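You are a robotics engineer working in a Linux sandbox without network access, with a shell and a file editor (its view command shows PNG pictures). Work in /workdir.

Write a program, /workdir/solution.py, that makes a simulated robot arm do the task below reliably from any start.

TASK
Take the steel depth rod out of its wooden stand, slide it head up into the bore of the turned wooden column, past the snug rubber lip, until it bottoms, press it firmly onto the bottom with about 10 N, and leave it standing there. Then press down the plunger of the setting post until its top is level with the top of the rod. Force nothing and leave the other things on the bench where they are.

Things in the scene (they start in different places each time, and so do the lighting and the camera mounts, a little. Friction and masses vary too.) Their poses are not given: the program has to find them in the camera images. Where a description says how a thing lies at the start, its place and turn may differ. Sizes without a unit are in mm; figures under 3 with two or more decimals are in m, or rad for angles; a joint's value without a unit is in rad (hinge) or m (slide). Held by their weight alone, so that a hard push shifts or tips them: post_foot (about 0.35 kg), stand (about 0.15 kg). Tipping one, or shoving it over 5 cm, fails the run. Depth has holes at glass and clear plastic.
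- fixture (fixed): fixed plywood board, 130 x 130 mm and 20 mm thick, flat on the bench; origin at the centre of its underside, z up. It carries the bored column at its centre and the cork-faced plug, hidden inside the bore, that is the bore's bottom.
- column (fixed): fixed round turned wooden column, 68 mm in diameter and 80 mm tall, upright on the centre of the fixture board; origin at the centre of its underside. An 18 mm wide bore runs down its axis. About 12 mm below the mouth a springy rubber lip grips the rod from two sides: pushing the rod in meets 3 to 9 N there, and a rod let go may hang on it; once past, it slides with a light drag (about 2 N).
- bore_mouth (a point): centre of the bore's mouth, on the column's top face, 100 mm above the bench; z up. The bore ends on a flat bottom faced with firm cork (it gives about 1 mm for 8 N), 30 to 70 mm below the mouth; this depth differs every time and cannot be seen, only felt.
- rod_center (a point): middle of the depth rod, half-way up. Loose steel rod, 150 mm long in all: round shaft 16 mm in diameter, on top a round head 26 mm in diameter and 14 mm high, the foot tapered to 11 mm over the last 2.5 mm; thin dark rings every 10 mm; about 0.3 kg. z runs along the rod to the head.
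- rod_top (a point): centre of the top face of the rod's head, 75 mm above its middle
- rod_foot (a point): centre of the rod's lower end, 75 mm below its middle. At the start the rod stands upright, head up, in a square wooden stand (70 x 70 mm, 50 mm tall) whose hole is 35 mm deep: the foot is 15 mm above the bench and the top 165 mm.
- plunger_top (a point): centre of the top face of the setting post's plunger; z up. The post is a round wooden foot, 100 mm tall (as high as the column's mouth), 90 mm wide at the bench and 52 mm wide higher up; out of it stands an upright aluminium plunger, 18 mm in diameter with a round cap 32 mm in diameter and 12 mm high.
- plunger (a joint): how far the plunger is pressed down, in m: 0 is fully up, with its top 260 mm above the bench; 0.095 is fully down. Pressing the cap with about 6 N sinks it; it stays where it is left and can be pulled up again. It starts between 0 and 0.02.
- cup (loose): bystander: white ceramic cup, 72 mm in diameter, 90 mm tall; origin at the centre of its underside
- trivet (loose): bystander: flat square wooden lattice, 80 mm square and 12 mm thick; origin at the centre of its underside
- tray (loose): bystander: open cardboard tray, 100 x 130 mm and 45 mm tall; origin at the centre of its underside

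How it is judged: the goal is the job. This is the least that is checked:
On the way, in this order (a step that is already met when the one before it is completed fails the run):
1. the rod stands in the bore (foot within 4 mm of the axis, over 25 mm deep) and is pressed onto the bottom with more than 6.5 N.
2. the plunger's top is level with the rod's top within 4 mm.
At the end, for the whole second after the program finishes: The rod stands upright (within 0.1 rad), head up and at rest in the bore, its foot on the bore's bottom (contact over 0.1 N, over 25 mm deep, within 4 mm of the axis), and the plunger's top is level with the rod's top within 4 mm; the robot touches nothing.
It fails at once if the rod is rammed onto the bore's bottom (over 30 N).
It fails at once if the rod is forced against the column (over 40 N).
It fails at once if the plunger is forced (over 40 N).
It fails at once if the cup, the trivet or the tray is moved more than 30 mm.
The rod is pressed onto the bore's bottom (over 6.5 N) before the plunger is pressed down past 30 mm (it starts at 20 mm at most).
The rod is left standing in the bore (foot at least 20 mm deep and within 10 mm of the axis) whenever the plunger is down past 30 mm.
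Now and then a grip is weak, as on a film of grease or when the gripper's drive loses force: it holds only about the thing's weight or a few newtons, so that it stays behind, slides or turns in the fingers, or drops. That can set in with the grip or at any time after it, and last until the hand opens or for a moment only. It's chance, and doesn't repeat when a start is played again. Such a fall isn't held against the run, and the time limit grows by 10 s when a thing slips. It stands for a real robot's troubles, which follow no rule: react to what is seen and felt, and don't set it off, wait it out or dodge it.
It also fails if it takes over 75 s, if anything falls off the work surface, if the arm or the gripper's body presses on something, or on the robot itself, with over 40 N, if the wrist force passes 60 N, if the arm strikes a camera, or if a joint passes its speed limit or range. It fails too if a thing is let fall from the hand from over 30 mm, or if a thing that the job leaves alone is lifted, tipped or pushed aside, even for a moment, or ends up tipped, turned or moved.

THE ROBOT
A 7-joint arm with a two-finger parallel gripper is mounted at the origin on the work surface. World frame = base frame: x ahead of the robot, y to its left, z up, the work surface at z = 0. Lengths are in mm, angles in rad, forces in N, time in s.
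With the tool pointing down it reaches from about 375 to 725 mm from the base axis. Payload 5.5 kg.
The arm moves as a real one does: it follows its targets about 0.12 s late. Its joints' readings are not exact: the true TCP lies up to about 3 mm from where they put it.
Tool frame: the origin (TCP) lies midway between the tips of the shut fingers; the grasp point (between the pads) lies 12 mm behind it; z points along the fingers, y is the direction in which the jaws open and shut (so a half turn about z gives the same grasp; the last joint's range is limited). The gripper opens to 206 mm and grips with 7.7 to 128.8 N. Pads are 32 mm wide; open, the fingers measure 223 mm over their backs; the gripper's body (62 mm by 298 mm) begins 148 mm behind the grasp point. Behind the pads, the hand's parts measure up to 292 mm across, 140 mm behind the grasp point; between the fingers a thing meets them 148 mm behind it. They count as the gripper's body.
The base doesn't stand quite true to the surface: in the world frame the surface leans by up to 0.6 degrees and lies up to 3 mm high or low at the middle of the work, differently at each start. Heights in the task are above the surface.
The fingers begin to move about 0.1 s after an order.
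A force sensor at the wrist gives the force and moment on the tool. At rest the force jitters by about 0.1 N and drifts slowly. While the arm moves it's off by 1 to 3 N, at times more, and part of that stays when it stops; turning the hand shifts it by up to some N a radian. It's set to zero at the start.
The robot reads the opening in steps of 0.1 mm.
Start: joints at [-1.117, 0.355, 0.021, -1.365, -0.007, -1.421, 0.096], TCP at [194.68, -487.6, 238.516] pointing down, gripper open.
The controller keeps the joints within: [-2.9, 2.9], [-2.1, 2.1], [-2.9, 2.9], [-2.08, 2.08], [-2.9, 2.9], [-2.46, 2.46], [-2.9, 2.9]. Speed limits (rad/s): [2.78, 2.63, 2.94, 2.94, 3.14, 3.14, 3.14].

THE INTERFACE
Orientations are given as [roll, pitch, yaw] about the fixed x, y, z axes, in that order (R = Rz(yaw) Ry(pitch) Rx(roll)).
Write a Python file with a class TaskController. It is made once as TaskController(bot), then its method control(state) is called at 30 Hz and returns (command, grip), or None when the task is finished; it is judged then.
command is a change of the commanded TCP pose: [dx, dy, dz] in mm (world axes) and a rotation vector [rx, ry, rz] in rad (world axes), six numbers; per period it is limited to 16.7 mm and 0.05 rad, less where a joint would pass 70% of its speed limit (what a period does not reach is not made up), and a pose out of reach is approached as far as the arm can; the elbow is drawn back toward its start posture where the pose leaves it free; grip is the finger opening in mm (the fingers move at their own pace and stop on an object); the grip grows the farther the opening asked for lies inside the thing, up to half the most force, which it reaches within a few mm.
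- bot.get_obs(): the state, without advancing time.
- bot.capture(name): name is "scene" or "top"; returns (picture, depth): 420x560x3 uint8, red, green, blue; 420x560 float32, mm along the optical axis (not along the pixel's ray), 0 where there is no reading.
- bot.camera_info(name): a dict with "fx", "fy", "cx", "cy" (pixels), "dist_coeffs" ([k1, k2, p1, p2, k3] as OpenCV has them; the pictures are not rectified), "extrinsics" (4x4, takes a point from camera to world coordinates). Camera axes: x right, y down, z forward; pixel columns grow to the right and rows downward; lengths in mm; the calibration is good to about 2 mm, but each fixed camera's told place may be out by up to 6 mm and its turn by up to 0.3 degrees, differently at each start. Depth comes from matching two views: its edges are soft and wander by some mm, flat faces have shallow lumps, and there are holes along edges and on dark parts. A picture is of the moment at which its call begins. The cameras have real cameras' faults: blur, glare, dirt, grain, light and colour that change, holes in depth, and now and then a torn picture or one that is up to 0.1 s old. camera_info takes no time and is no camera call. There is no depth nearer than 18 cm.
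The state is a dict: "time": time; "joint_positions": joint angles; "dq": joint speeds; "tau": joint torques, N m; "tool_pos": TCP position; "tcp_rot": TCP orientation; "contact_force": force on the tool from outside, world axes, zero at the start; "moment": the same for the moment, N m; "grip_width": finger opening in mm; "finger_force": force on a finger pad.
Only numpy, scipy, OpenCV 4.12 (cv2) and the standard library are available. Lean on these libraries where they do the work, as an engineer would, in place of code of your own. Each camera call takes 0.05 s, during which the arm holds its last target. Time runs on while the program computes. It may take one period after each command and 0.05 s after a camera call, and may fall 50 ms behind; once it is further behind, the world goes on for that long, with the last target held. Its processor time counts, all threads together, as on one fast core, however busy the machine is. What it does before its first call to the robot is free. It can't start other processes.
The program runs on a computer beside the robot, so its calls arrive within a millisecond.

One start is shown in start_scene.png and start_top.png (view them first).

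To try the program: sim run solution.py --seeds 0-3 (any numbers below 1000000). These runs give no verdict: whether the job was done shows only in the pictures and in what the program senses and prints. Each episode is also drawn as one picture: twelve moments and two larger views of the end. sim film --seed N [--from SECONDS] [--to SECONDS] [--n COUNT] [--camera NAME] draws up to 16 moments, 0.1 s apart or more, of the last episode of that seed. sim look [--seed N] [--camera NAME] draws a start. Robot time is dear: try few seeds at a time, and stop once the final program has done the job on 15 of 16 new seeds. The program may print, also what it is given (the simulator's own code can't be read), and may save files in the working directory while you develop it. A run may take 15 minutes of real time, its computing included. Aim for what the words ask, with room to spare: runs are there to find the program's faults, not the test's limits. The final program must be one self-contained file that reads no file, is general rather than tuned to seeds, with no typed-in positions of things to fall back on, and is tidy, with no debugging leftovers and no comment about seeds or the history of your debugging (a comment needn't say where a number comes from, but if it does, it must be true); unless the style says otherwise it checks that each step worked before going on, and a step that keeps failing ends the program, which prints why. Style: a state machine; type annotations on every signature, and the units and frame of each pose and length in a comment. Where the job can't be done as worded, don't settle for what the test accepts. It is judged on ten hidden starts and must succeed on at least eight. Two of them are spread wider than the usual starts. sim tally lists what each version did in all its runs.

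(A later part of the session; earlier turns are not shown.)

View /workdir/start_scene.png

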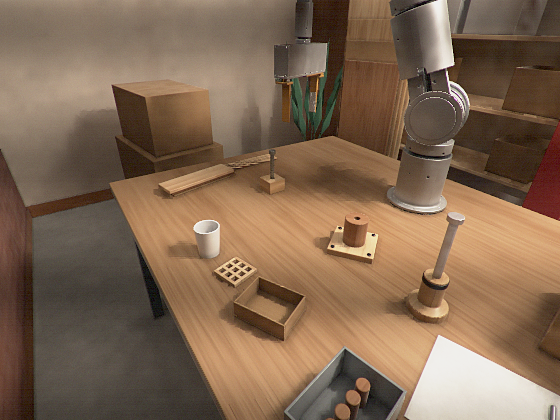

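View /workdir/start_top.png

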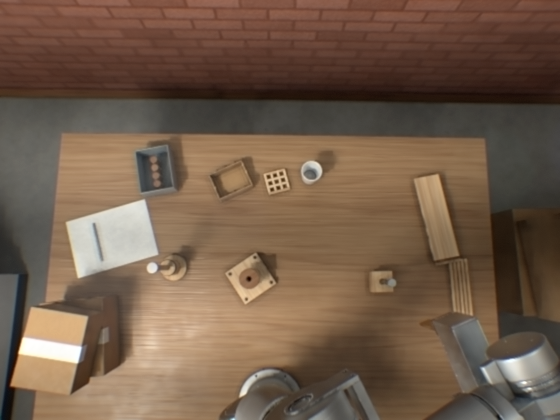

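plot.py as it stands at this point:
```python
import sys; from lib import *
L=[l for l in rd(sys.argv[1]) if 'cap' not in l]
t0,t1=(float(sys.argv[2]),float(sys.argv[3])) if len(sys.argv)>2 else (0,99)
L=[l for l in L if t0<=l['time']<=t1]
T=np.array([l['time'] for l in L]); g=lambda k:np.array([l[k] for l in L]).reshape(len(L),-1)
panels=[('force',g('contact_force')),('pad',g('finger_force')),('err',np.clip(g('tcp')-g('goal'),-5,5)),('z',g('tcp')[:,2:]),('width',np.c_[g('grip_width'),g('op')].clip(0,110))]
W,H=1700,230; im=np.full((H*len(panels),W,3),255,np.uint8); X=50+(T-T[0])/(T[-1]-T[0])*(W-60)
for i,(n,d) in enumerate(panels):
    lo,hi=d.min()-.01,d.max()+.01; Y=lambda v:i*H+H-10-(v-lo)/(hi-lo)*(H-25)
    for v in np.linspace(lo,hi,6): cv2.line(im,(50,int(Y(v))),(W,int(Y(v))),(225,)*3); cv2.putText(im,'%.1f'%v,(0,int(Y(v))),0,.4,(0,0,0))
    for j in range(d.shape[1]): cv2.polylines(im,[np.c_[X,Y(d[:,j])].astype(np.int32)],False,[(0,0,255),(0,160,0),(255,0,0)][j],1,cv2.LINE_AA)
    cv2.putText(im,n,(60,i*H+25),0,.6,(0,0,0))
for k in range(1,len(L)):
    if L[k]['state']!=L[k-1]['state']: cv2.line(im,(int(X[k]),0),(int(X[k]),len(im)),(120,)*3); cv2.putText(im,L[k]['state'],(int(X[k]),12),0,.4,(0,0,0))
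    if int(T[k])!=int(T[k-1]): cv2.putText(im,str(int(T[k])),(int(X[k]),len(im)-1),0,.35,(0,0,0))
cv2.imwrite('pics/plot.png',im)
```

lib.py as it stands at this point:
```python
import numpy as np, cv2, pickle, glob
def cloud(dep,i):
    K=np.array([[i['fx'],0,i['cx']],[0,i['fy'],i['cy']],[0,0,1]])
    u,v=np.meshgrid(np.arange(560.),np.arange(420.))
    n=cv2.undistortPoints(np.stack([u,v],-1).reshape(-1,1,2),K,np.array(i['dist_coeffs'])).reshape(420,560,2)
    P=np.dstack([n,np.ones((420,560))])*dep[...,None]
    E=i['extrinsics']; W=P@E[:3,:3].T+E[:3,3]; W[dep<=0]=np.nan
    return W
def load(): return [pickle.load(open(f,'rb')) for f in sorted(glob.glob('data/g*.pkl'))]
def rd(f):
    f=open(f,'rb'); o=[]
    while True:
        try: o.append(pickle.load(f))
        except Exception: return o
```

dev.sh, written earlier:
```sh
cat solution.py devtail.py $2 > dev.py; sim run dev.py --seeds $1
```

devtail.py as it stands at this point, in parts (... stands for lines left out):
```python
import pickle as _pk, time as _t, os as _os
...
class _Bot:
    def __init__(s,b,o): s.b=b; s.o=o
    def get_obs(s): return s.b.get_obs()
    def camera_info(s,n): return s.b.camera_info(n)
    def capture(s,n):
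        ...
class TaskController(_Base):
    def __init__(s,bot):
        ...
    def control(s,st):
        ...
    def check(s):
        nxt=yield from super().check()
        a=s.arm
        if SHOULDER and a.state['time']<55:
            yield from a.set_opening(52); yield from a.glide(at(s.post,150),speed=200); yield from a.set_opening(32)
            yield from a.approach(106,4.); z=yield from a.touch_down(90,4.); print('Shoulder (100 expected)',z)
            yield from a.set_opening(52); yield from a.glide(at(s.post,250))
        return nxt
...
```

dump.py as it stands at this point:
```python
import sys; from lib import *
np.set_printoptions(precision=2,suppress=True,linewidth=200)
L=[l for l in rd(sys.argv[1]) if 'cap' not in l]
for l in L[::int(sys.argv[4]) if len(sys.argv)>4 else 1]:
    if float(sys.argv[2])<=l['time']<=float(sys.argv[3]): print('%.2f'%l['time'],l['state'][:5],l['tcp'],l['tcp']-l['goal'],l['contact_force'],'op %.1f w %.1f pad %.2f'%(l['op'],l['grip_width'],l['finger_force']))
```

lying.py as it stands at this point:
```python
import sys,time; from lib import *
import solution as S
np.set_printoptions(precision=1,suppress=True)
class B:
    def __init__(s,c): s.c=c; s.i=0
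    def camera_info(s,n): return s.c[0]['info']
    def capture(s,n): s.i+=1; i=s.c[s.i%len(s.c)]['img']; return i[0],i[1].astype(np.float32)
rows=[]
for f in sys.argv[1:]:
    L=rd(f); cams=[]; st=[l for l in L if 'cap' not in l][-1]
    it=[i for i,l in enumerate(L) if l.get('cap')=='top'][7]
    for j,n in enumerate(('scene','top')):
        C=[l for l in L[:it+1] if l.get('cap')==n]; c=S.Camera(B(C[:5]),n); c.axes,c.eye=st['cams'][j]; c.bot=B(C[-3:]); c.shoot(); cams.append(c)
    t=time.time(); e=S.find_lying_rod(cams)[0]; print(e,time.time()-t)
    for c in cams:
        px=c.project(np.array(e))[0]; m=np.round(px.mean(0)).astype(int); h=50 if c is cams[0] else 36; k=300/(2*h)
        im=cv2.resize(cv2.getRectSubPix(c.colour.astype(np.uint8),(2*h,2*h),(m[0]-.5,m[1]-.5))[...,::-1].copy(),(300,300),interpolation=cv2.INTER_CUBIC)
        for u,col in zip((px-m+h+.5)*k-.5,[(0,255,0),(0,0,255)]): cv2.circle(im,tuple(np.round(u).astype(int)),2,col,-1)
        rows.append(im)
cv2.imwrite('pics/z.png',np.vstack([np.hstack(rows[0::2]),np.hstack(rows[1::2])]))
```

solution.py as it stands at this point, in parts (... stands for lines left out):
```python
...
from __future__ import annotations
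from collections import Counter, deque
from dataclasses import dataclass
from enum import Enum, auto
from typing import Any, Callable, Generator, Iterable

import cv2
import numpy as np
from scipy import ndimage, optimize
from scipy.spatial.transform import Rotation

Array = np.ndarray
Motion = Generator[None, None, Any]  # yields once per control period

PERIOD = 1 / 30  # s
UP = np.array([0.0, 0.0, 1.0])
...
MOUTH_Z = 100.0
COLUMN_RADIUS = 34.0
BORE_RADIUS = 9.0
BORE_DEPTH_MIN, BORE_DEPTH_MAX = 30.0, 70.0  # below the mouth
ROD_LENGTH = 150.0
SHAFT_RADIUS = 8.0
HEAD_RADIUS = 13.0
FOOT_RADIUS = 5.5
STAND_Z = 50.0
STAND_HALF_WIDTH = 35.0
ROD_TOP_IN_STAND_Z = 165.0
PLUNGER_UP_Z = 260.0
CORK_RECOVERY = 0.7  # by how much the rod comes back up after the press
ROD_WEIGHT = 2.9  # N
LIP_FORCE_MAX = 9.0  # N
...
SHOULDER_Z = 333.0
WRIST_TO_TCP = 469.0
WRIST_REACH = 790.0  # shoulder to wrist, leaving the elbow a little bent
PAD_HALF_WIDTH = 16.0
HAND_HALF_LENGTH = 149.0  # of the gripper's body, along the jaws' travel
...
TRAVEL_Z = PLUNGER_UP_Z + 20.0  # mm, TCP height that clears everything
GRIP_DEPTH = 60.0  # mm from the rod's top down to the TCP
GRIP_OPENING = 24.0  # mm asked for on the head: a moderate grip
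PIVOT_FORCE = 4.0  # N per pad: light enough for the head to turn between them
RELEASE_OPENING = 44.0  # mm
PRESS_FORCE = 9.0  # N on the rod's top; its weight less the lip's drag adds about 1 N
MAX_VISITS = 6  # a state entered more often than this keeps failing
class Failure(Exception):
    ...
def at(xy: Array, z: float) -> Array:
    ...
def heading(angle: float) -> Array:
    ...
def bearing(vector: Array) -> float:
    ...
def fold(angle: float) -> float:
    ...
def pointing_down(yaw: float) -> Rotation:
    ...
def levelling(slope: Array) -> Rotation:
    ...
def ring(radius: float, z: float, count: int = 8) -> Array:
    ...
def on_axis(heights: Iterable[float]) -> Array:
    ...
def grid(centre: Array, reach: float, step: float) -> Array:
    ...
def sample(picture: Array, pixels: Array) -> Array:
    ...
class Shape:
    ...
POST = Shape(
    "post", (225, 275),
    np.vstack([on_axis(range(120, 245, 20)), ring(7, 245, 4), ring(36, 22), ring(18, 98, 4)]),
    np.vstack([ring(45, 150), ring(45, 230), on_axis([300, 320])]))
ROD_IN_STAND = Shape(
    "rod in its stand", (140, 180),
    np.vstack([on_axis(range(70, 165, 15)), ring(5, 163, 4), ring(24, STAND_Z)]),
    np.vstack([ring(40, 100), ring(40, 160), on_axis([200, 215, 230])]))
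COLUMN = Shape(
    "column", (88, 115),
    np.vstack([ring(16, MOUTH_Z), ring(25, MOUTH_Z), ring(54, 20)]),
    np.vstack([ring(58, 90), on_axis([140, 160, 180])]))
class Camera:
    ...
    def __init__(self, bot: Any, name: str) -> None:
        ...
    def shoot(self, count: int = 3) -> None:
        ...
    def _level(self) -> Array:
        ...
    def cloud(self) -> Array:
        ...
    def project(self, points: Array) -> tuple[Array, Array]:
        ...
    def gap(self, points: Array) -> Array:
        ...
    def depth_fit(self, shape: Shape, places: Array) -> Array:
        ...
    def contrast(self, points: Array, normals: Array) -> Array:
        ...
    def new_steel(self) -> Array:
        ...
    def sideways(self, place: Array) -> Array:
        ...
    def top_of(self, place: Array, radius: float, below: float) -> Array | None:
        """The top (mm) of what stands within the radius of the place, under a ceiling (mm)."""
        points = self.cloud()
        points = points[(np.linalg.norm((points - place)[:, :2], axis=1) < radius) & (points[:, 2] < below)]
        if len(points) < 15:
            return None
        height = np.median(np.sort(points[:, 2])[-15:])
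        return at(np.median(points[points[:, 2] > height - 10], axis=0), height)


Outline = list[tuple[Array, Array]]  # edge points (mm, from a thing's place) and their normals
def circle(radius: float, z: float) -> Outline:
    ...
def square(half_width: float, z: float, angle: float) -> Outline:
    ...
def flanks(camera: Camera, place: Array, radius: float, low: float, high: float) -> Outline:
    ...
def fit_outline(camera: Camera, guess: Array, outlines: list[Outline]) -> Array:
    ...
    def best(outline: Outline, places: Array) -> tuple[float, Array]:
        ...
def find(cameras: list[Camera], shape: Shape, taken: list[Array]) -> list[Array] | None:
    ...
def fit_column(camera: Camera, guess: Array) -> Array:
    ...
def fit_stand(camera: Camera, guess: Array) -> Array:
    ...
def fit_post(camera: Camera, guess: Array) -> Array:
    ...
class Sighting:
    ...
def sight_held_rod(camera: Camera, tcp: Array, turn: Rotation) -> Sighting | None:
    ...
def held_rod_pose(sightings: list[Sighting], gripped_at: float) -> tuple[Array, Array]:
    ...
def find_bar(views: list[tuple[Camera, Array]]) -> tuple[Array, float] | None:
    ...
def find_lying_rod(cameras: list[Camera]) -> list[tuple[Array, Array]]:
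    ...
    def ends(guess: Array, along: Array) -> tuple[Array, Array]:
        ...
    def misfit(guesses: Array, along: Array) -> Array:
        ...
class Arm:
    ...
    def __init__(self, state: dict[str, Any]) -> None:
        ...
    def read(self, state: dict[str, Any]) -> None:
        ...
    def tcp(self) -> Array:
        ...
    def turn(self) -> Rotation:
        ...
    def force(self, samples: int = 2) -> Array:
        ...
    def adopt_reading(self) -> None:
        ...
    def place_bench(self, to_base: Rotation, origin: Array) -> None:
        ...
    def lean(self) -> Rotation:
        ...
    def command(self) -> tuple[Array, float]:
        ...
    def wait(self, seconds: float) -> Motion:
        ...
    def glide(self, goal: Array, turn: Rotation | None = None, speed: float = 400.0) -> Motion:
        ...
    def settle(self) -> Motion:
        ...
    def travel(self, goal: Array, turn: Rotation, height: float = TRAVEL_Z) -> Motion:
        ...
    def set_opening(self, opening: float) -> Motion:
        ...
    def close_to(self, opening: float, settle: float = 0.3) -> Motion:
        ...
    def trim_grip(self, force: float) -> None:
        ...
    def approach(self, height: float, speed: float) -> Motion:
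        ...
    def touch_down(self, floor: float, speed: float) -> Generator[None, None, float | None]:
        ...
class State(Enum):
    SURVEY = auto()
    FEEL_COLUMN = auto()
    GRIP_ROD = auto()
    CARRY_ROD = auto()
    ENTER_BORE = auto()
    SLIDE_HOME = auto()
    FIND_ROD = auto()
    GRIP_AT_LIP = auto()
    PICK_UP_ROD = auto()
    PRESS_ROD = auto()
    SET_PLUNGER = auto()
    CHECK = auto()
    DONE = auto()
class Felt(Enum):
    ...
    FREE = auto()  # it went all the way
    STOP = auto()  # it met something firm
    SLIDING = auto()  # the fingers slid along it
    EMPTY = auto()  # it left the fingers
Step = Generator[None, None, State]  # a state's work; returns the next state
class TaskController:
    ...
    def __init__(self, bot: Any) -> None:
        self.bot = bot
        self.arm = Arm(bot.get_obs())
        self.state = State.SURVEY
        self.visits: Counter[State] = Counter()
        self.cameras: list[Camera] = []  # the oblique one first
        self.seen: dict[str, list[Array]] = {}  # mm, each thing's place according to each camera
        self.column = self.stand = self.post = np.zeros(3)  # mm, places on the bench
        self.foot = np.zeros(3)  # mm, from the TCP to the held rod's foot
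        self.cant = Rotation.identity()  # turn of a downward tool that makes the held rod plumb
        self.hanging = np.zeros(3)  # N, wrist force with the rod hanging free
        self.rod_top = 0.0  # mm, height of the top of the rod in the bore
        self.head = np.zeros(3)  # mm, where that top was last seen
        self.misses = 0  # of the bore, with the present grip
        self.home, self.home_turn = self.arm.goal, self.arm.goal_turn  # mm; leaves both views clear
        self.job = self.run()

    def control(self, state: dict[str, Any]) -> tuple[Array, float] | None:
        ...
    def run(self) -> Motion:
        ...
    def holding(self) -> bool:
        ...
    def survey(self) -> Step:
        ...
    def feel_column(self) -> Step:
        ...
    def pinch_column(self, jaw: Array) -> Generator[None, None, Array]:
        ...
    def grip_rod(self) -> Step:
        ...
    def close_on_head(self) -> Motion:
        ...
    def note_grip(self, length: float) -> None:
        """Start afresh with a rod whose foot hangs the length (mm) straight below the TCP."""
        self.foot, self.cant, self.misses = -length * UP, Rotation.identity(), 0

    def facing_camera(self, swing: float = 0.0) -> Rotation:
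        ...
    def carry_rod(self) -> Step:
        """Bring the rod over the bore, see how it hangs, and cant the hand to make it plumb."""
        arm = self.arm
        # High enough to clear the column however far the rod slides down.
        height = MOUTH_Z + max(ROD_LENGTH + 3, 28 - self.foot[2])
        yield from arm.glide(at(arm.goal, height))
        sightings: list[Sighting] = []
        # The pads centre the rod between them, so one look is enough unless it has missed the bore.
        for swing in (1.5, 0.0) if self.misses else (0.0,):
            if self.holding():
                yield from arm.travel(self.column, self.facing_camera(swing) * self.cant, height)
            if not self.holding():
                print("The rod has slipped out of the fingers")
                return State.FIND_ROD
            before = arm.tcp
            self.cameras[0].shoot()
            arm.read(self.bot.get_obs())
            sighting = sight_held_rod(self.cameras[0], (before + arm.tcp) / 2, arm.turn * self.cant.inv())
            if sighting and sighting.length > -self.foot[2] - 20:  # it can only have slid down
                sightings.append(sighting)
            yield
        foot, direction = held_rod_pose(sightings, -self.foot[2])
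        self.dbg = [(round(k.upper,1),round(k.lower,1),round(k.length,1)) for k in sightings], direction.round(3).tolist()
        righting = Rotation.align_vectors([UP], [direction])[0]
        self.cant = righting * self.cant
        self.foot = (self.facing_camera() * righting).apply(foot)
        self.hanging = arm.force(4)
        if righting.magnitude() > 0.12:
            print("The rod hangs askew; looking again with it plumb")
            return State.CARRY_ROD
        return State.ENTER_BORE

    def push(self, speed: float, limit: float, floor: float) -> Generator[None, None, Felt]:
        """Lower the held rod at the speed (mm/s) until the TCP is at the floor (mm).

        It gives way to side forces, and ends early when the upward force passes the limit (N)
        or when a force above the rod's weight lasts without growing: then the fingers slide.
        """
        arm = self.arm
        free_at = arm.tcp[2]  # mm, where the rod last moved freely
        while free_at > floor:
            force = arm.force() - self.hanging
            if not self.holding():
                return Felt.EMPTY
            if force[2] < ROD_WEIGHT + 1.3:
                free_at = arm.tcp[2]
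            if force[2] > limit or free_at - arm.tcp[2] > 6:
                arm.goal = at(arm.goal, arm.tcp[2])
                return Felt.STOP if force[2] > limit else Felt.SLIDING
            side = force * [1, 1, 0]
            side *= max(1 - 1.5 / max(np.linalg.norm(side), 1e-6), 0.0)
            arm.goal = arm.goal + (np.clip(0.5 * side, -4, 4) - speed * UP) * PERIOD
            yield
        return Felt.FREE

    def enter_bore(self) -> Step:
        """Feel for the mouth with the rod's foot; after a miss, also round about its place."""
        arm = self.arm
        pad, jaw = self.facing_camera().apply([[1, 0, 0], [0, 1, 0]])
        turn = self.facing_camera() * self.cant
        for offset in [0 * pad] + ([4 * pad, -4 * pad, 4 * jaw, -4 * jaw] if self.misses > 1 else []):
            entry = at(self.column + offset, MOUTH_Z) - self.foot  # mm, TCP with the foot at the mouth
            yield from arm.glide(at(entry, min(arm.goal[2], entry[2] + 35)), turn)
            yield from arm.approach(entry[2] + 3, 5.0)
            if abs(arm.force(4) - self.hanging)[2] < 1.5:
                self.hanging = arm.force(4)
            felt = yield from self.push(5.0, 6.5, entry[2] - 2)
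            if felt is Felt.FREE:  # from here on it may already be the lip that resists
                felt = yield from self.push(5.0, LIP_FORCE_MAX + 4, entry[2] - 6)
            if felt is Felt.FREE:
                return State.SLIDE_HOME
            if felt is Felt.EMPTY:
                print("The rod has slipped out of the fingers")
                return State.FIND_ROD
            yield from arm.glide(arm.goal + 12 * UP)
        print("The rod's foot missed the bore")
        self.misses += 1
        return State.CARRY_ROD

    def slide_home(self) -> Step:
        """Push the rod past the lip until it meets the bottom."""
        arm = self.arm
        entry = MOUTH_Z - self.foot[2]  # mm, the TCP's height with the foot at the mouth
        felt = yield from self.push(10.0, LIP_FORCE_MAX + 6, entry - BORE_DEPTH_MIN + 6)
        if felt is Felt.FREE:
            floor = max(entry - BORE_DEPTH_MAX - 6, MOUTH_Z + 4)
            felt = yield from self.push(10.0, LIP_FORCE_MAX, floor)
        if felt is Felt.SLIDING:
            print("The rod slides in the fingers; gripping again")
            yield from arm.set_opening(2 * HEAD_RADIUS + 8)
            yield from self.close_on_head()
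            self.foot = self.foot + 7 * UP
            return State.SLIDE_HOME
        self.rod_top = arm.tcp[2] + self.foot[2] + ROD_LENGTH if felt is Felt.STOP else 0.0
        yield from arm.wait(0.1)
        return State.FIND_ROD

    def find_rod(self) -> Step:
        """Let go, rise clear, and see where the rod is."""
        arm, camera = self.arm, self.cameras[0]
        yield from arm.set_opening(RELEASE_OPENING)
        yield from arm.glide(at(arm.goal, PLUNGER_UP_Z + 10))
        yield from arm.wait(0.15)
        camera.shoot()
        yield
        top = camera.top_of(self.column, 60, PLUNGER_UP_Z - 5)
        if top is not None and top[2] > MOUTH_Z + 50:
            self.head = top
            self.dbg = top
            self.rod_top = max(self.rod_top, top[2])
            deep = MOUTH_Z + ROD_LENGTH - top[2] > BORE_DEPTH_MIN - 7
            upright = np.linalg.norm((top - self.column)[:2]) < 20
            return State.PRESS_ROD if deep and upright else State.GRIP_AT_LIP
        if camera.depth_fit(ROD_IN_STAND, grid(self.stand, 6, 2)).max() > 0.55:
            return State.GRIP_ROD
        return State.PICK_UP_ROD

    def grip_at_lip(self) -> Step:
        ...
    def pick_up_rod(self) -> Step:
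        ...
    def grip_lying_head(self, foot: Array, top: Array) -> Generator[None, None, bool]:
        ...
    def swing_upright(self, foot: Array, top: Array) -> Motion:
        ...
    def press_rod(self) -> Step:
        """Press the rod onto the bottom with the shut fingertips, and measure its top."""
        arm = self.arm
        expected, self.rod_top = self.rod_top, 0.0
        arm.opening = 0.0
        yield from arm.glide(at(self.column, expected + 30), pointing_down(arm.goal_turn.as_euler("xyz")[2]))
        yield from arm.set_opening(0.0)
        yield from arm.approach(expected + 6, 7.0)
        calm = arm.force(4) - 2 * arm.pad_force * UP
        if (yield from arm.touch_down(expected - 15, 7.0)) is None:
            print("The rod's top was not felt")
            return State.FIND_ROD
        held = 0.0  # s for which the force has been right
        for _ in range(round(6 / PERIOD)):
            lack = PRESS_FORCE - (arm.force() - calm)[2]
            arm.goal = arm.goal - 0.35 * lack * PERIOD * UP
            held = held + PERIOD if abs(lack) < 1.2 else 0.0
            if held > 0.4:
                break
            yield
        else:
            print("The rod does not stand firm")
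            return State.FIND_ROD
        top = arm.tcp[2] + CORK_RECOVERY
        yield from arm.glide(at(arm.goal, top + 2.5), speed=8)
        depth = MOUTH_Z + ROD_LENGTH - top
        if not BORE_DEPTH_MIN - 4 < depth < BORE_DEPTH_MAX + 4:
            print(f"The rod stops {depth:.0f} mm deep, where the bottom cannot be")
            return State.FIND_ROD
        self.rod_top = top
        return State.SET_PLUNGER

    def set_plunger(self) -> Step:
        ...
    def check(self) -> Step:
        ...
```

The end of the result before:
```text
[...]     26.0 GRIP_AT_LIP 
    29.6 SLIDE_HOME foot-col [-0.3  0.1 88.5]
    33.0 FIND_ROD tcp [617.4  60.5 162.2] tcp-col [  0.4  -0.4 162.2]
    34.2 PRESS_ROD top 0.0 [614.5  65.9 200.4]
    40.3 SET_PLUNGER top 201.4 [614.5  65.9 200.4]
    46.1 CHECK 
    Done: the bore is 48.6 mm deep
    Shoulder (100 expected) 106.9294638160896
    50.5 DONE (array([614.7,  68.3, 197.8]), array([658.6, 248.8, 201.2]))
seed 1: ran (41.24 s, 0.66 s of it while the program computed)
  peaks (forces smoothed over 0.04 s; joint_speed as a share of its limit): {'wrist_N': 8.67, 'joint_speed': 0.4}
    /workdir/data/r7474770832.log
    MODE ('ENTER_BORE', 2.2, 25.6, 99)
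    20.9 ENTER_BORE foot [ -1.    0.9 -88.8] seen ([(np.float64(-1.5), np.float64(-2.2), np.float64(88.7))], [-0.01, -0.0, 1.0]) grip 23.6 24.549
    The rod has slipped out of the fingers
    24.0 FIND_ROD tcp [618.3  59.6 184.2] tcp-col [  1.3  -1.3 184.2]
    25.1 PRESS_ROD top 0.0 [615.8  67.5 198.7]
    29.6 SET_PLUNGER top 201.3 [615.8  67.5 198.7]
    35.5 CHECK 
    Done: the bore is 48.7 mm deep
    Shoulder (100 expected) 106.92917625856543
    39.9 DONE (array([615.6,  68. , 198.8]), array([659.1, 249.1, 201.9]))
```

```bash
cd /workdir; python3 - <<'E'
s=open('solution.py').read()
s=s.replace("self.facing_camera(swing) * self.cant, height)","self.facing_camera(swing), height)").replace("arm.turn * self.cant.inv())","arm.turn)")
a=s.index("        righting = Rotation"); b=s.index("    def push(")
s=s[:a]+'''        self.hanging = arm.force(4)
        righting = Rotation.align_vectors([UP], [direction])[0]
        if abs(direction[0]) > 0.1:
            print("The rod hangs askew; straightening it")
            yield from self.straighten(foot, direction)
            return State.CARRY_ROD
        self.plumb = self.facing_camera() * righting
        self.foot = self.plumb.apply(foot)
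        return State.ENTER_BORE

    def straighten(self, foot: Array, direction: Array) -> Motion:
        """Turn the rod between the pads by leading its foot against the column's side.

        The foot (mm) and the direction from head to foot are in the tool frame.
        """
        arm = self.arm
        head = foot - (ROD_LENGTH - 7) * direction  # mm, tool frame
        pad = arm.goal_turn.apply([1, 0, 0])
        beside = self.column - np.sign(direction[0]) * (COLUMN_RADIUS + SHAFT_RADIUS) * pad  # mm
        start = beside - (foot[0] + np.sign(direction[0]) * 10) * pad  # mm, TCP with the foot clear
        height = MOUTH_Z - 12 + foot[2]
        yield from arm.glide(at(start, arm.goal[2]))
        yield from arm.glide(at(start, height))
        yield from arm.glide(at(beside - head[0] * pad, height), speed=70)
        yield from arm.wait(0.1)
        yield from arm.glide(arm.goal - np.sign(direction[0]) * 8 * pad)
        self.note_grip(ROD_LENGTH - 7 + head[2])

'''+s[b:]
s=s.replace("see how it hangs, and cant the hand to make it plumb.","and see how it hangs in the hand.")
s=s.replace("        self.cant = Rotation.identity()  # turn of a downward tool that makes the held rod plumb\n","        self.plumb = Rotation.identity()  # tool orientation in which the held rod hangs plumb\n")
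s=s.replace("pad, jaw = self.facing_camera().apply(","pad, jaw = self.plumb.apply(").replace("entry[2] + 35)), turn)","entry[2] + 35)), self.plumb)").replace("        turn = self.facing_camera() * self.cant\n","")
s=s.replace("self.foot, self.cant, self.misses = -length * UP, Rotation.identity(), 0","self.foot, self.misses = -length * UP, 0")
s=s.replace('''        # High enough to clear the column however far the rod slides down.
        height = MOUTH_Z + max(ROD_LENGTH + 3, 28 - self.foot[2])
''','''        # High enough to clear the column however far the rod slides down.
        height = MOUTH_Z + max(ROD_LENGTH + 3, 25 - self.foot[2])
''')
open('solution.py','w').write(s)
E
sed -i 's/set_opening(32)/set_opening(42)/' devtail.py
. ./injf.sh; F='^seed.*: [rs]|peaks|MODE|/workdir/data|^    [A-Z\[]|^    [2-9][0-9]\.';  inj 8-11 "[('CARRY_ROD',1.2,27,99),('CARRY_ROD',1.1,27,99)]"| grep -E "$F"; sh dev.sh 12-15 | grep -E "$F"
```

```text
seed 8: ran (73.56 s, 1.02 s of it while the program computed)
  peaks (forces smoothed over 0.04 s; joint_speed as a share of its limit): {'wrist_N': 10.03, 'joint_speed': 0.43}
    /workdir/data/r7593677849.log
    MODE ('CARRY_ROD', 1.2, 27, 99)
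    The rod has slipped out of the fingers
    21.6 FIND_ROD tcp [509.6  98.9 253.7] tcp-col [ -0.6  -1.9 253.7]
    22.4 PICK_UP_ROD 
    [(np.float64(-34.27), array([ 1.2, -1. , -2.9, 11.5, 13. ])), (np.float64(-51.12), array([-0. ,  1.9,  1.3,  8.4, 16.5]))]
    38.7 CARRY_ROD 
    The rod hangs askew; straightening it
    The rod hangs askew; straightening it
    50.3 ENTER_BORE foot [   0.6   -0.7 -134.5] seen ([(np.float64(1.0), np.float64(9.9), np.float64(134.1))], [0.066, -0.0, 0.998]) grip 44.1 24.99
    53.3 SLIDE_HOME foot-col [ 0.1 -0.4 93.7]
    59.5 FIND_ROD tcp [510.  101.  167.6] tcp-col [ -0.2   0.2 167.6]
    60.7 PRESS_ROD top 0.0 [511.6 103.5 183.9]
    65.0 SET_PLUNGER top 183.5 [511.6 103.5 183.9]
    71.4 CHECK 
    Done: the bore is 66.5 mm deep
    72.3 DONE (array([513.6, 103.5, 182.9]), array([ 530. , -205.2,  182. ]))
seed 9: ran (68.9 s, 1.28 s of it while the program computed)
  peaks (forces smoothed over 0.04 s; joint_speed as a share of its limit): {'wrist_N': 8.93, 'joint_speed': 0.4}
    /workdir/data/r7593646723.log
    MODE ('CARRY_ROD', 1.2, 27, 99)
    The rod has slipped out of the fingers
    20.0 FIND_ROD tcp [604.6  45.4 253.5] tcp-col [  0.6  -0.9 253.5]
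    20.8 PICK_UP_ROD 
    [(np.float64(-28.75), array([13.2,  2.4, -5.7, 11.5, 13. ])), (np.float64(-38.08), array([-5.9, -2.9,  2. ,  8.1, 17.6]))]
    36.9 CARRY_ROD 
    The rod hangs askew; straightening it
    44.8 ENTER_BORE foot [   2.4   -2.  -135.6] seen ([(np.float64(3.5), np.float64(15.2), np.float64(134.8))], [0.089, 0.0, 0.996]) grip 42.6 24.99
    47.8 SLIDE_HOME foot-col [ 0.1 -0.4 93.7]
    54.3 FIND_ROD tcp [602.   47.8 165.9] tcp-col [ -2.    1.5 165.9]
    55.6 PRESS_ROD top 0.0 [604.3  48.9 181.5]
    60.3 SET_PLUNGER top 180.2 [604.3  48.9 181.5]
    66.7 CHECK 
    Done: the bore is 69.8 mm deep
    67.6 DONE (array([605.3,  49.8, 180. ]), array([ 557.7, -174.5,  176.8]))
seed 10: ran (65.45 s, 1.23 s of it while the program computed)
  peaks (forces smoothed over 0.04 s; joint_speed as a share of its limit): {'wrist_N': 18.99, 'joint_speed': 0.46}
    /workdir/data/r7593629261.log
    MODE ('CARRY_ROD', 1.1, 27, 99)
    The rod has slipped out of the fingers
    20.0 PICK_UP_ROD 
    [(np.float64(-39.44), array([-6. , -1.9,  1.6,  8.4, 16.7])), (np.float64(-33.19), array([ 1.2,  1.4, -3.6,  8.3, 13.1]))]
    36.2 CARRY_ROD 
    The rod hangs askew; straightening it
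    43.5 ENTER_BORE foot [   3.9   -4.  -136.5] seen ([(np.float64(6.5), np.float64(-4.8), np.float64(136.6))], [-0.076, -0.0, 0.997]) grip 42.3 24.99
    46.5 SLIDE_HOME foot-col [ 0.2 -0.6 93.7]
    51.5 FIND_ROD tcp [527.2  62.8 181.7] tcp-col [ -3.4   3.4 181.7]
    52.7 PRESS_ROD top 0.0 [532.5  60.8 196.3]
    57.0 SET_PLUNGER top 196.3 [532.5  60.8 196.3]
    63.3 CHECK 
    Done: the bore is 53.7 mm deep
    64.2 DONE (array([535.2,  61.7, 194.8]), array([517.2, 361. , 197.1]))
seed 11: ran (64.22 s, 1.2 s of it while the program computed)
  peaks (forces smoothed over 0.04 s; joint_speed as a share of its limit): {'wrist_N': 10.26, 'joint_speed': 0.52}
    /workdir/data/r7595530833.log
    MODE ('CARRY_ROD', 1.1, 27, 99)
    The rod has slipped out of the fingers
    21.9 FIND_ROD tcp [582.4  45.1 253.4] tcp-col [ -0.7   0.2 253.4]
    22.8 PICK_UP_ROD 
    [(np.float64(-35.96), array([ 4.3, -0.4,  0. ,  8.3, 16.2])), (np.float64(-30.27), array([-4.8, -0.7, -1.6, 14.7, 13.1]))]
    38.5 CARRY_ROD 
    The rod hangs askew; straightening it
    46.0 ENTER_BORE foot [   6.2   -5.2 -134.9] seen ([(np.float64(9.5), np.float64(-3.6), np.float64(135.1))], [-0.087, -0.0, 0.996]) grip 44.0 24.99
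    49.1 SLIDE_HOME foot-col [ 0.3 -0.9 93.7]
    52.0 FIND_ROD tcp [577.4  49.6 200.8] tcp-col [ -5.6   4.6 200.8]
    53.1 PRESS_ROD top 0.0 [589.2  45.1 213.8]
    57.1 SET_PLUNGER top 217.0 [589.2  45.1 213.8]
    62.1 CHECK 
    Done: the bore is 33.0 mm deep
    62.9 DONE (array([589.6,  46. , 213.9]), array([600.1, 258.7, 217. ]))
seed 12: ran (47.98 s, 0.54 s of it while the program computed)
  peaks (forces smoothed over 0.04 s; joint_speed as a share of its limit): {'wrist_N': 35.89, 'joint_speed': 0.41}
    /workdir/data/r7712865006.log
    20.7 ENTER_BORE foot [ -0.9   0.9 -90. ] seen ([(np.float64(-1.5), np.float64(-2.2), np.float64(90.0))], [-0.01, -0.0, 1.0]) grip 23.6 24.549
    24.1 SLIDE_HOME foot-col [ 0.  -0.5 93.7]
    24.9 FIND_ROD tcp [460.1 -42.2 176.7] tcp-col [  1.1  -1.5 176.7]
    26.1 PRESS_ROD top 0.0 [455.4 -45.9 213.9]
    The rod's top was not felt
    30.2 FIND_ROD tcp [459.1 -41.1 223.7] tcp-col [  0.1  -0.4 223.7]
    31.3 PRESS_ROD top 0.0 [457.6 -40.7 212.3]
    35.4 SET_PLUNGER top 215.2 [457.6 -40.7 212.3]
    40.5 CHECK 
    Done: the bore is 34.8 mm deep
    Shoulder (100 expected) 99.68108760208273
    46.7 DONE (array([458.5, -40.1, 213.6]), array([462.5, 161.5, 215.9]))
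seed 13: ran (46.93 s, 0.78 s of it while the program computed)
  peaks (forces smoothed over 0.04 s; joint_speed as a share of its limit): {'wrist_N': 8.84, 'joint_speed': 0.4}
    /workdir/data/r7712898050.log
    21.7 ENTER_BORE foot [ -0.9   0.9 -89.7] seen ([(np.float64(-1.5), np.float64(-1.6), np.float64(89.7))], [-0.004, -0.0, 1.0]) grip 23.6 24.549
    25.1 SLIDE_HOME foot-col [ 0.1 -0.4 93.7]
    28.0 FIND_ROD tcp [565.9  84.2 155.7] tcp-col [  1.4  -1.5 155.7]
    29.3 PRESS_ROD top 0.0 [566.4  87.9 215.5]
    34.1 SET_PLUNGER top 215.6 [566.4  87.9 215.5]
    39.4 CHECK 
    Done: the bore is 34.4 mm deep
    Shoulder (100 expected) 99.8297962430695
    45.6 DONE (array([567.2,  88. , 215. ]), array([518.3, 328.4, 216.1]))
seed 14: ran (48.12 s, 0.67 s of it while the program computed)
  peaks (forces smoothed over 0.04 s; joint_speed as a share of its limit): {'wrist_N': 9.41, 'joint_speed': 0.4}
    /workdir/data/r7713407978.log
    20.0 ENTER_BORE foot [ -0.6   0.5 -88.7] seen ([(np.float64(-1.0), np.float64(-1.1), np.float64(88.7))], [-0.003, 0.0, 1.0]) grip 23.7 24.549
    23.3 SLIDE_HOME foot-col [ 0.2 -0.2 93.7]
    28.0 FIND_ROD tcp [615.2  30.3 137.8] tcp-col [  1.7  -0.7 137.8]
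    29.3 PRESS_ROD top 0.0 [617.   34.3 195.9]
    34.7 SET_PLUNGER top 197.9 [617.   34.3 195.9]
    40.6 CHECK 
    Done: the bore is 52.1 mm deep
    Shoulder (100 expected) 99.14685331780659
    46.8 DONE (array([618.1,  35.1, 194.4]), array([610.9, 281. , 198.2]))
seed 15: ran (36.75 s, 0.62 s of it while the program computed)
  peaks (forces smoothed over 0.04 s; joint_speed as a share of its limit): {'wrist_N': 21.93, 'joint_speed': 0.42}
    /workdir/data/r7712797212.log
    20.9 ENTER_BORE foot [  0.5  -0.3 -90.3] seen ([(np.float64(1.0), np.float64(-1.1), np.float64(90.3))], [-0.019, -0.0, 1.0]) grip 23.6 24.549
    24.2 SLIDE_HOME foot-col [ 0.1 -0.4 93.7]
    29.1 FIND_ROD tcp [649.3 -72.6 137.4] tcp-col [  0.1  -0.4 137.4]
    30.4 GRIP_AT_LIP 
    Stopped in GRIP_AT_LIP: the hand met something in its way
```

```bash
cd /workdir; python3 plot.py data/r7712865006.log 22 36; python3 dump.py data/r7712865006.log 24.2 25.2 2; python3 dump.py data/r7712865006.log 26.1 27.8 2; cat > top.py <<'E'
import sys; from lib import *
import solution as S
np.set_printoptions(precision=1,suppress=True)
exec(open('lying.py').read().split("rows=[]")[0].split("np.set_print")[1].split("\n",1)[1])
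rows=[]
for f in sys.argv[1:]:
    L=rd(f); idx=[i for i,l in enumerate(L) if l.get('cap')=='scene'][8:11]
    cam=S.Camera(B([L[i] for i in idx]),'scene'); st=L[idx[-1]+1]; cam.axes,cam.eye=st['cams'][0]; cam.shoot()
    print(st['state'],st['col'],st['tcp'],cam.top_of(st['col'],60,255))
    P=cam.cloud(); P=P[np.linalg.norm((P-st['col'])[:,:2],axis=1)<60]-st['col']; print(P[np.argsort(-np.where(P[:,2]<255,P[:,2],0))][:20])
    c=np.round(cam.project((st['col']+200*S.UP)[None])[0][0]).astype(int);h=60;k=4
    im=cv2.resize(cam.colour[c[1]-h:c[1]+h,c[0]-h:c[0]+h,::-1].astype(np.uint8),None,fx=k,fy=k,interpolation=cv2.INTER_CUBIC)
    d=cam.depth[c[1]-h:c[1]+h,c[0]-h:c[0]+h]; z=cam.project((st['col']+200*S.UP)[None])[1][0]
    rows+=[im,cv2.resize(cv2.applyColorMap(np.clip(np.nan_to_num(d-z+100),0,255).astype(np.uint8),cv2.COLORMAP_TURBO),None,fx=k,fy=k,interpolation=0)]
cv2.imwrite('pics/z.png',np.hstack(rows))
E
python3 top.py data/r7712797212.log data/r7712865006.log
```

View /workdir/pics/plot.png

View /workdir/pics/z.png

```text
24.26 SLIDE [460.08 -42.07 182.66] [ 0.22 -0.41  1.87] [-1.38 -1.34 -2.06] op 24.0 w 24.5 pad 23.65
24.32 SLIDE [460.05 -42.07 181.98] [ 0.19 -0.4   1.86] [-1.5  -1.16 -2.19] op 24.0 w 24.5 pad 23.65
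24.39 SLIDE [459.97 -42.06 181.24] [ 0.11 -0.38  1.79] [-1.43 -1.41 -2.01] op 24.0 w 24.5 pad 23.65
24.46 SLIDE [459.92 -42.05 180.53] [ 0.07 -0.36  1.74] [-1.3  -1.4  -1.98] op 24.0 w 24.5 pad 23.65
24.52 SLIDE [459.93 -42.07 179.88] [ 0.09 -0.37  1.76] [-1.58 -1.33  0.26] op 24.0 w 24.5 pad 23.65
24.59 SLIDE [460.04 -42.13 179.33] [ 0.21 -0.41  1.88] [-1.72 -1.3   3.44] op 24.0 w 24.5 pad 23.65
24.66 SLIDE [460.23 -42.21 178.86] [ 0.41 -0.49  2.07] [-1.83 -1.06  6.72] op 24.0 w 24.5 pad 23.66
24.73 SLIDE [460.4  -42.3  178.38] [ 0.6  -0.55  2.26] [-2.15 -1.19 10.04] op 24.0 w 24.5 pad 23.66
24.79 SLIDE [460.54 -42.38 177.9 ] [ 0.77 -0.63  2.45] [-2.5  -0.84 13.06] op 24.0 w 24.5 pad 23.66
24.86 SLIDE [460.55 -42.39 177.26] [ 0.78 -0.64 -0.39] [-2.05 -1.42 -0.48] op 24.0 w 24.5 pad 23.66
24.93 FIND_ [460.12 -42.2  176.72] [ 0.35 -0.44 -0.92] [-1.56 -1.22 -2.45] op 44.0 w 24.5 pad 23.65
24.99 FIND_ [460.12 -42.11 176.73] [ 0.35 -0.36 -0.92] [-1.27 -1.35 -2.26] op 44.0 w 24.5 pad 23.65
25.06 FIND_ [460.16 -42.08 176.77] [ 0.39 -0.32 -0.88] [0.23 0.16 0.52] op 44.0 w 27.5 pad 0.00
25.12 FIND_ [460.12 -42.06 176.77] [ 0.34 -0.31 -0.88] [-0.19 -0.04  0.03] op 44.0 w 38.7 pad 0.00
25.19 FIND_ [460.08 -42.01 176.78] [ 0.31 -0.25 -3.72] [-0.1   0.05 -0.03] op 44.0 w 42.6 pad 0.00
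26.14 PRESS [460.29 -41.3  269.69] [ 0.91 -0.09  0.87] [-0.11 -0.34  0.33] op 0.0 w 44.0 pad 0.00
26.21 PRESS [459.9  -41.62 269.69] [ 0.91 -0.96  2.05] [ 0.06 -0.11  0.35] op 0.0 w 44.0 pad 0.00
26.27 PRESS [459.26 -42.36 269.66] [ 0.27 -1.69  2.02] [-0.13 -0.3   0.37] op 0.0 w 35.3 pad 0.00
26.34 PRESS [458.61 -43.35 269.63] [-0.38 -2.68  1.99] [-0.8 -0.5 -0. ] op 0.0 w 20.3 pad 0.00
26.41 PRESS [458.4  -43.52 269.55] [-0.59 -2.85  1.91] [-0.41 -0.72 -0.19] op 0.0 w 6.0 pad 0.00
26.48 PRESS [458.36 -42.91 269.44] [-0.63 -2.24  4.47] [-0.28 -0.28  0.08] op 0.0 w 1.5 pad 0.00
26.54 PRESS [458.35 -42.41 269.19] [-0.64 -1.75  9.76] [-0.12 -0.02  0.58] op 0.0 w 0.4 pad 0.00
26.61 PRESS [458.14 -42.13 267.83] [-0.84 -1.46 12.94] [-1.18 -0.15  2.51] op 0.0 w 0.4 pad 0.00
26.68 PRESS [459.65 -41.79 263.56] [ 0.66 -1.13 11.94] [0.81 0.15 1.44] op 0.0 w 0.4 pad 0.00
26.74 PRESS [459.23 -41.48 257.46] [ 0.25 -0.81  8.21] [ 0.44  0.24 -0.41] op 0.0 w 0.4 pad 0.00
26.81 PRESS [457.36 -41.26 251.98] [-1.63 -0.6   4.44] [-0.62 -0.22 -1.1 ] op 0.0 w 0.4 pad 0.00
26.88 PRESS [456.66 -41.15 248.53] [-2.32 -0.49  2.22] [-0.56 -0.17 -0.47] op 0.0 w 0.4 pad 0.00
26.94 PRESS [457.37 -41.22 246.99] [-1.61 -0.56  1.57] [-0.14 -0.07  0.06] op 0.0 w 0.4 pad 0.00
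27.01 PRESS [458.51 -41.4  246.5 ] [-0.48 -0.73  1.73] [ 0.01 -0.15 -0.01] op 0.0 w 0.4 pad 0.00
27.07 PRESS [459.31 -41.45 246.22] [ 0.32 -0.78  1.94] [-0.34  0.    0.01] op 0.0 w 0.4 pad 0.00
27.14 PRESS [459.55 -41.32 245.78] [ 0.56 -0.66  1.96] [-0.14  0.14  0.21] op 0.0 w 0.4 pad 0.00
27.21 PRESS [459.44 -41.12 245.18] [ 0.46 -0.46  1.83] [-0.12  0.2   0.08] op 0.0 w 0.4 pad 0.00
27.27 PRESS [459.29 -40.98 244.55] [ 0.3  -0.31  1.67] [ 0.07  0.23 -0.14] op 0.0 w 0.4 pad 0.00
27.34 PRESS [459.19 -40.92 243.96] [ 0.2  -0.25  1.55] [0.1  0.11 0.04] op 0.0 w 0.4 pad 0.00
27.41 PRESS [459.17 -40.93 243.44] [ 0.18 -0.26  1.49] [-0.09  0.16 -0.02] op 0.0 w 0.4 pad 0.00
27.48 PRESS [459.17 -40.96 242.95] [ 0.18 -0.3   1.47] [-0.17  0.13  0.01] op 0.0 w 0.4 pad 0.00
27.54 PRESS [459.17 -41.   242.46] [ 0.18 -0.33  1.45] [-0.25 -0.13  0.09] op 0.0 w 0.4 pad 0.00
27.61 PRESS [459.16 -41.02 241.98] [ 0.18 -0.35  1.43] [-0.41 -0.14  0.04] op 0.0 w 0.4 pad 0.00
27.68 PRESS [459.14 -41.02 241.5 ] [ 0.15 -0.36  1.42] [-0.49 -0.09  0.23] op 0.0 w 0.4 pad 0.00
27.74 PRESS [459.13 -41.03 241.02] [ 0.14 -0.37  1.41] [-0.65 -0.18  0.03] op 0.0 w 0.4 pad 0.00
FIND_ROD [649.2 -72.3   0. ] [651.9 -68.6 269.1] [644.8 -90.9 235.8]
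[[  7.  -19.4 254.5]
 [-12.3  -8.  254. ]
 [  5.3 -12.8 253.7]
 [-35.7 -29.3 252.9]
 [  1.8 -13.7 252.6]
 [  5.1 -17.9 251.9]
 [-10.7 -28.8 244.8]
 [-24.9 -46.3 235.8]
 [  3.5   1.  198.3]
 [  5.3  -0.9 198. ]
 [  6.2   5.  197.8]
 [  3.9   6.2 197.7]
 [ -1.5   2.5 197.5]
 [  1.4   6.9 197.3]
 [  0.2   0.6 197.3]
 [ -1.1   7.7 196.9]
 [  7.2   2.  196.9]
 [  9.    0.1 196.6]
 [ -5.1   1.8 196.3]
 [  2.8   9.1 195.8]]
FIND_ROD [459.  -40.7   0. ] [462.4 -39.7 270.2] [455.3 -45.8 213.9]
[[-11.2 -19.9 255. ]
 [-24.3 -13.  254.5]
 [  0.7   2.3 216. ]
 [  3.1   0.7 216. ]
 [ -2.3   3.3 215.7]
 [  2.5   4.4 214.1]
 [ -7.5  -6.6 214. ]
 [ -5.1  -8.2 213.9]
 [ -0.2   5.8 213.9]
 [ -7.9   1.6 213.7]
 [  4.2   2.1 213.6]
 [-10.3 -18.2 212.3]
 [-12.8  -7.9 212.3]
 [ -1.4  -8.1 211.7]
 [ -6.5   3.4 211.6]
 [ -6.6 -13.9 211.5]
 [  0.2   6.6 211.2]
 [  2.   -4.2 210.8]
 [  1.3   3.6 210.4]
 [  3.    1.3 209.9]]
```

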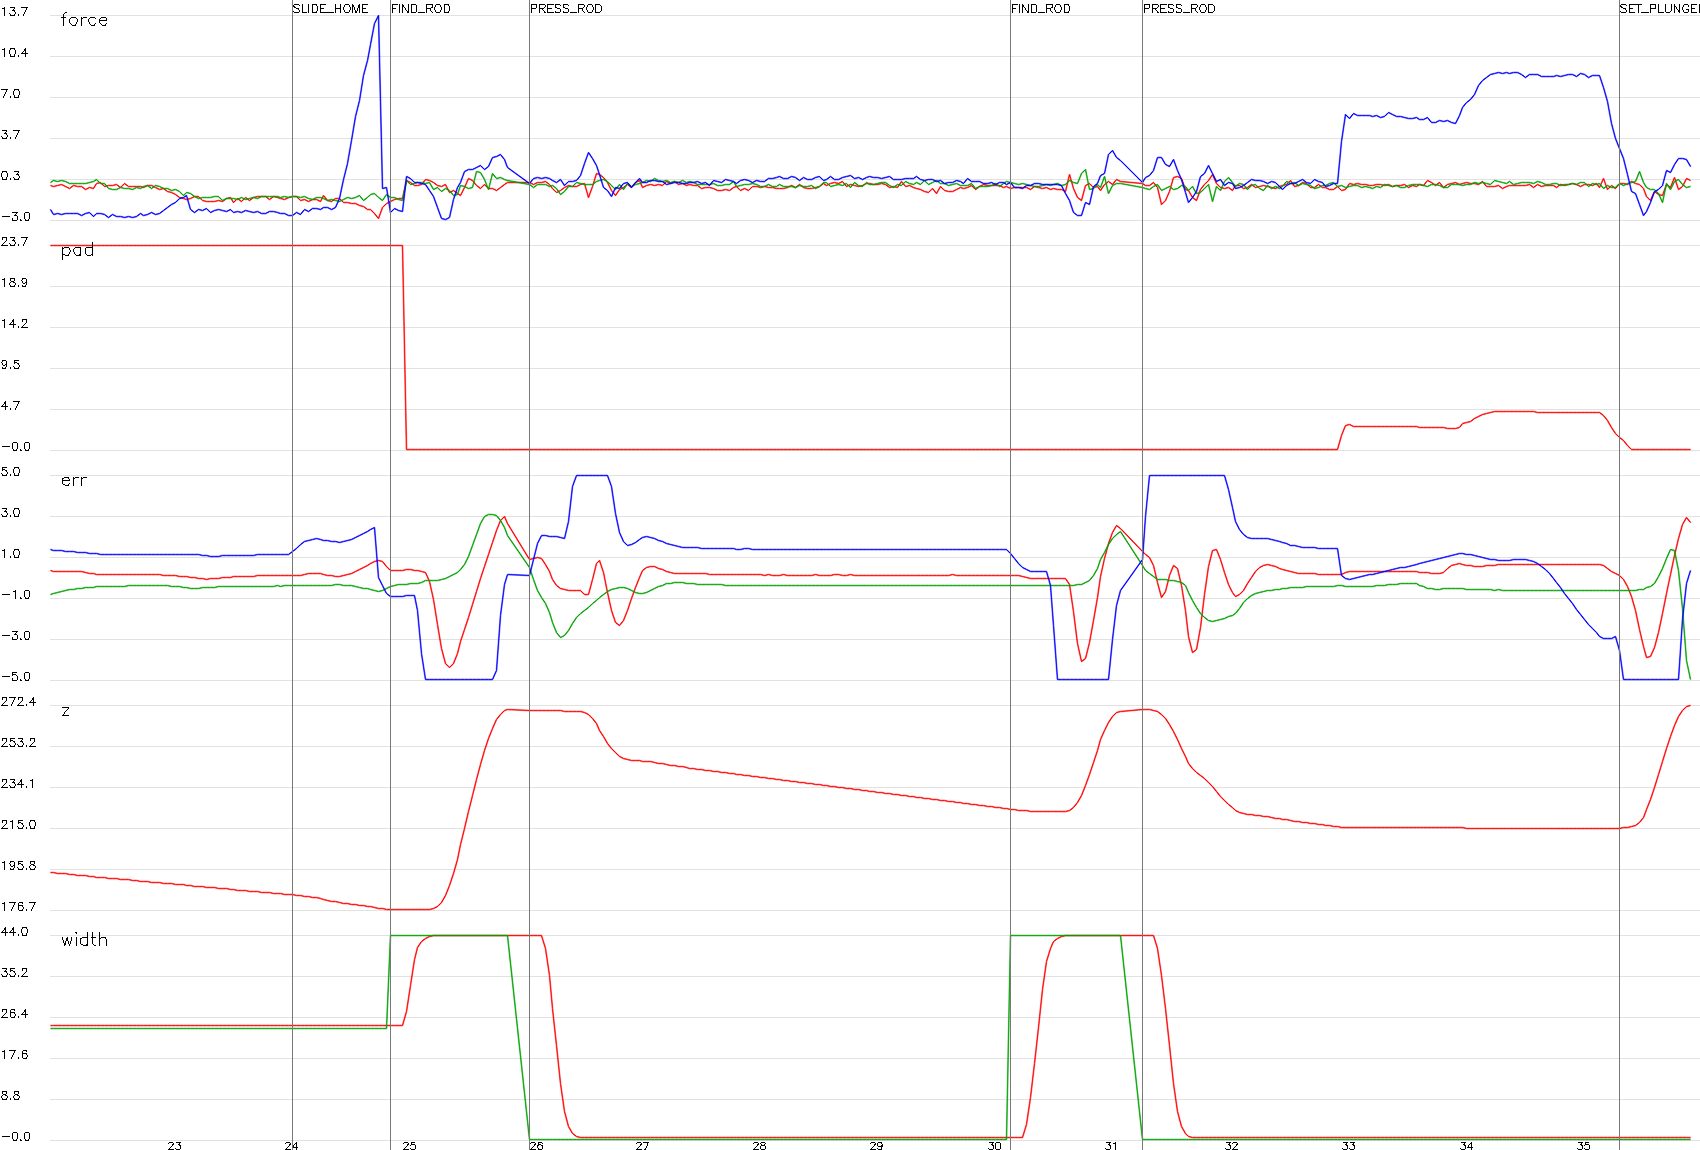

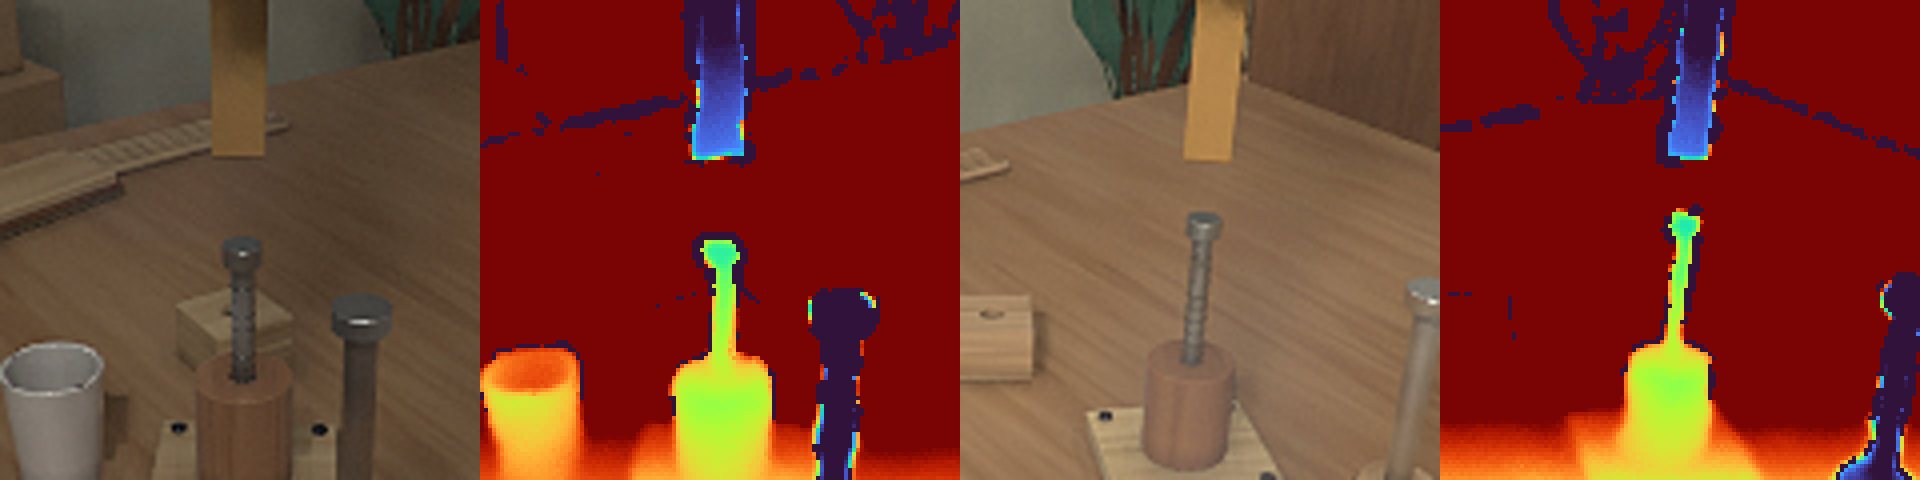

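```bash
cd /workdir; cat > peaks.py <<'E'
import sys; from lib import *
for f in sys.argv[1:]:
    L=[l for l in rd(f) if 'cap' not in l]; o={}
    for l in L:
        n=np.linalg.norm(l['contact_force']); 
        if n>o.get(l['state'],(0,0))[0]: o[l['state']]=(n,l['time'])
    print(f[-14:],' '.join('%s %.0f@%.1f'%(k[:5],*v) for k,v in o.items() if v[0]>8))
E
python3 peaks.py $(ls -t data/r*.log | head -16); python3 - <<'E'
s=open('solution.py').read()
s=s.replace("from scipy.spatial.transform","from scipy.spatial import KDTree\nfrom scipy.spatial.transform")
s=s.replace('''        if len(points) < 15:
            return None
        height = np.median(np.sort(points[:, 2])[-15:])
''','''        if len(points):  # stray points trail from every edge
            points = points[KDTree(points).query_ball_point(points, 10, return_length=True) >= 10]
        if len(points) < 11:
            return None
        height = np.median(np.sort(points[:, 2])[-11:])
''')
s=s.replace("arm.glide(at(arm.goal, PLUNGER_UP_Z + 10))","arm.glide(at(arm.goal, TRAVEL_Z + 5))")
s=s.replace("LIP_FORCE_MAX + 6, entry","2 * LIP_FORCE_MAX + 2, entry").replace("max(1 - 1.5 / max(","max(1 - 0.7 / max(").replace("np.clip(0.5 * side","np.clip(0.8 * side")
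s=s.replace("touch_down(expected - 15, 7.0)","touch_down(self.head[2] - 12, 7.0)")
open('solution.py','w').write(s)
E
python3 top.py data/r7712797212.log data/r7712865006.log data/r7372042589.log data/r6338095580.log $(ls -t data/r6001*.log) | grep FIND
```

```text
7712865006.log FEEL_ 16@7.2 CARRY 10@18.4 SLIDE 14@24.8 PRESS 9@34.4 CHECK 37@45.9
7713407978.log FEEL_ 9@7.9 CARRY 10@17.8 SLIDE 9@27.9 FIND_ 9@28.0 PRESS 9@34.1
7712898050.log FEEL_ 11@7.8 CARRY 10@19.3 SLIDE 9@27.9 FIND_ 9@28.0 PRESS 9@33.4
7712797212.log FEEL_ 10@8.3 CARRY 10@18.7 SLIDE 9@29.0 FIND_ 9@29.1 GRIP_ 25@35.5
7593646723.log FEEL_ 10@8.2 CARRY 9@18.0 FIND_ 9@54.3 SLIDE 9@54.3 PRESS 8@59.6
7593677849.log FEEL_ 13@7.8 CARRY 11@19.4 FIND_ 9@59.5 SLIDE 9@59.4 PRESS 9@64.4
7593629261.log FEEL_ 12@9.5 GRIP_ 21@17.1 FIND_ 8@51.5 SLIDE 9@51.5 PRESS 9@57.0 SET_P 9@57.0
7595530833.log FEEL_ 10@8.6 CARRY 10@19.5 FIND_ 9@52.0 SLIDE 9@52.0 PRESS 10@57.0 SET_P 11@57.1
7474770832.log FEEL_ 10@8.0 CARRY 10@18.0 PRESS 9@29.0
7372042589.log FEEL_ 10@7.9 GRIP_ 8@17.9 CARRY 11@17.9 SLIDE 9@32.9 FIND_ 9@33.0 PRESS 9@39.5
7240278260.log FEEL_ 9@8.1 CARRY 8@17.9 ENTER 15@51.5
7242154458.log FEEL_ 12@9.4 GRIP_ 21@17.0 CARRY 24@17.1 FIND_ 8@49.2 SLIDE 9@49.1 PRESS 10@52.9
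7138312057.log FEEL_ 10@7.9 CARRY 10@17.9 PRESS 9@29.5
7016416213.log FEEL_ 10@8.2 CARRY 8@18.0 ENTER 17@50.4 SLIDE 8@63.6 PRESS 11@67.9
7016867077.log FEEL_ 13@7.8 GRIP_ 9@19.4 CARRY 21@19.5 FIND_ 8@55.5 PICK_ 12@38.5 ENTER 8@46.5 SLIDE 11@50.0 PRESS 12@59.6
7016399566.log FEEL_ 16@6.7 GRIP_ 11@17.3 CARRY 11@17.4 FIND_ 10@55.1 PICK_ 8@33.5 ENTER 13@43.0 SLIDE 10@55.0 PRESS 12@58.9
FIND_ROD [649.2 -72.3   0. ] [651.9 -68.6 269.1] [652.7 -66.6 197.3]
FIND_ROD [459.  -40.7   0. ] [462.4 -39.7 270.2] [459.7 -38.5 213.7]
FIND_ROD [617.   60.9   0. ] [620.6  63.2 268. ] [594.3  79.3 228.3]
FIND_ROD [616.9  60.9   0. ] [620.8  63.4 268.3] [593.1  94.  227.7]
FIND_ROD [638.6  28.    0. ] [642.3  30.7 269.1] [641.5  34.  179.2]
FIND_ROD [647.7 -75.6   0. ] [652.2 -72.2 271.5] [651.9 -69.2 210.1]
FIND_ROD [528.3  59.3   0. ] [530.1  62.  269.2] [533.3  62.7 189.7]
FIND_ROD [524.6  51.9   0. ] [527.9  51.4 269.2] [529.6  54.9 205. ]
```

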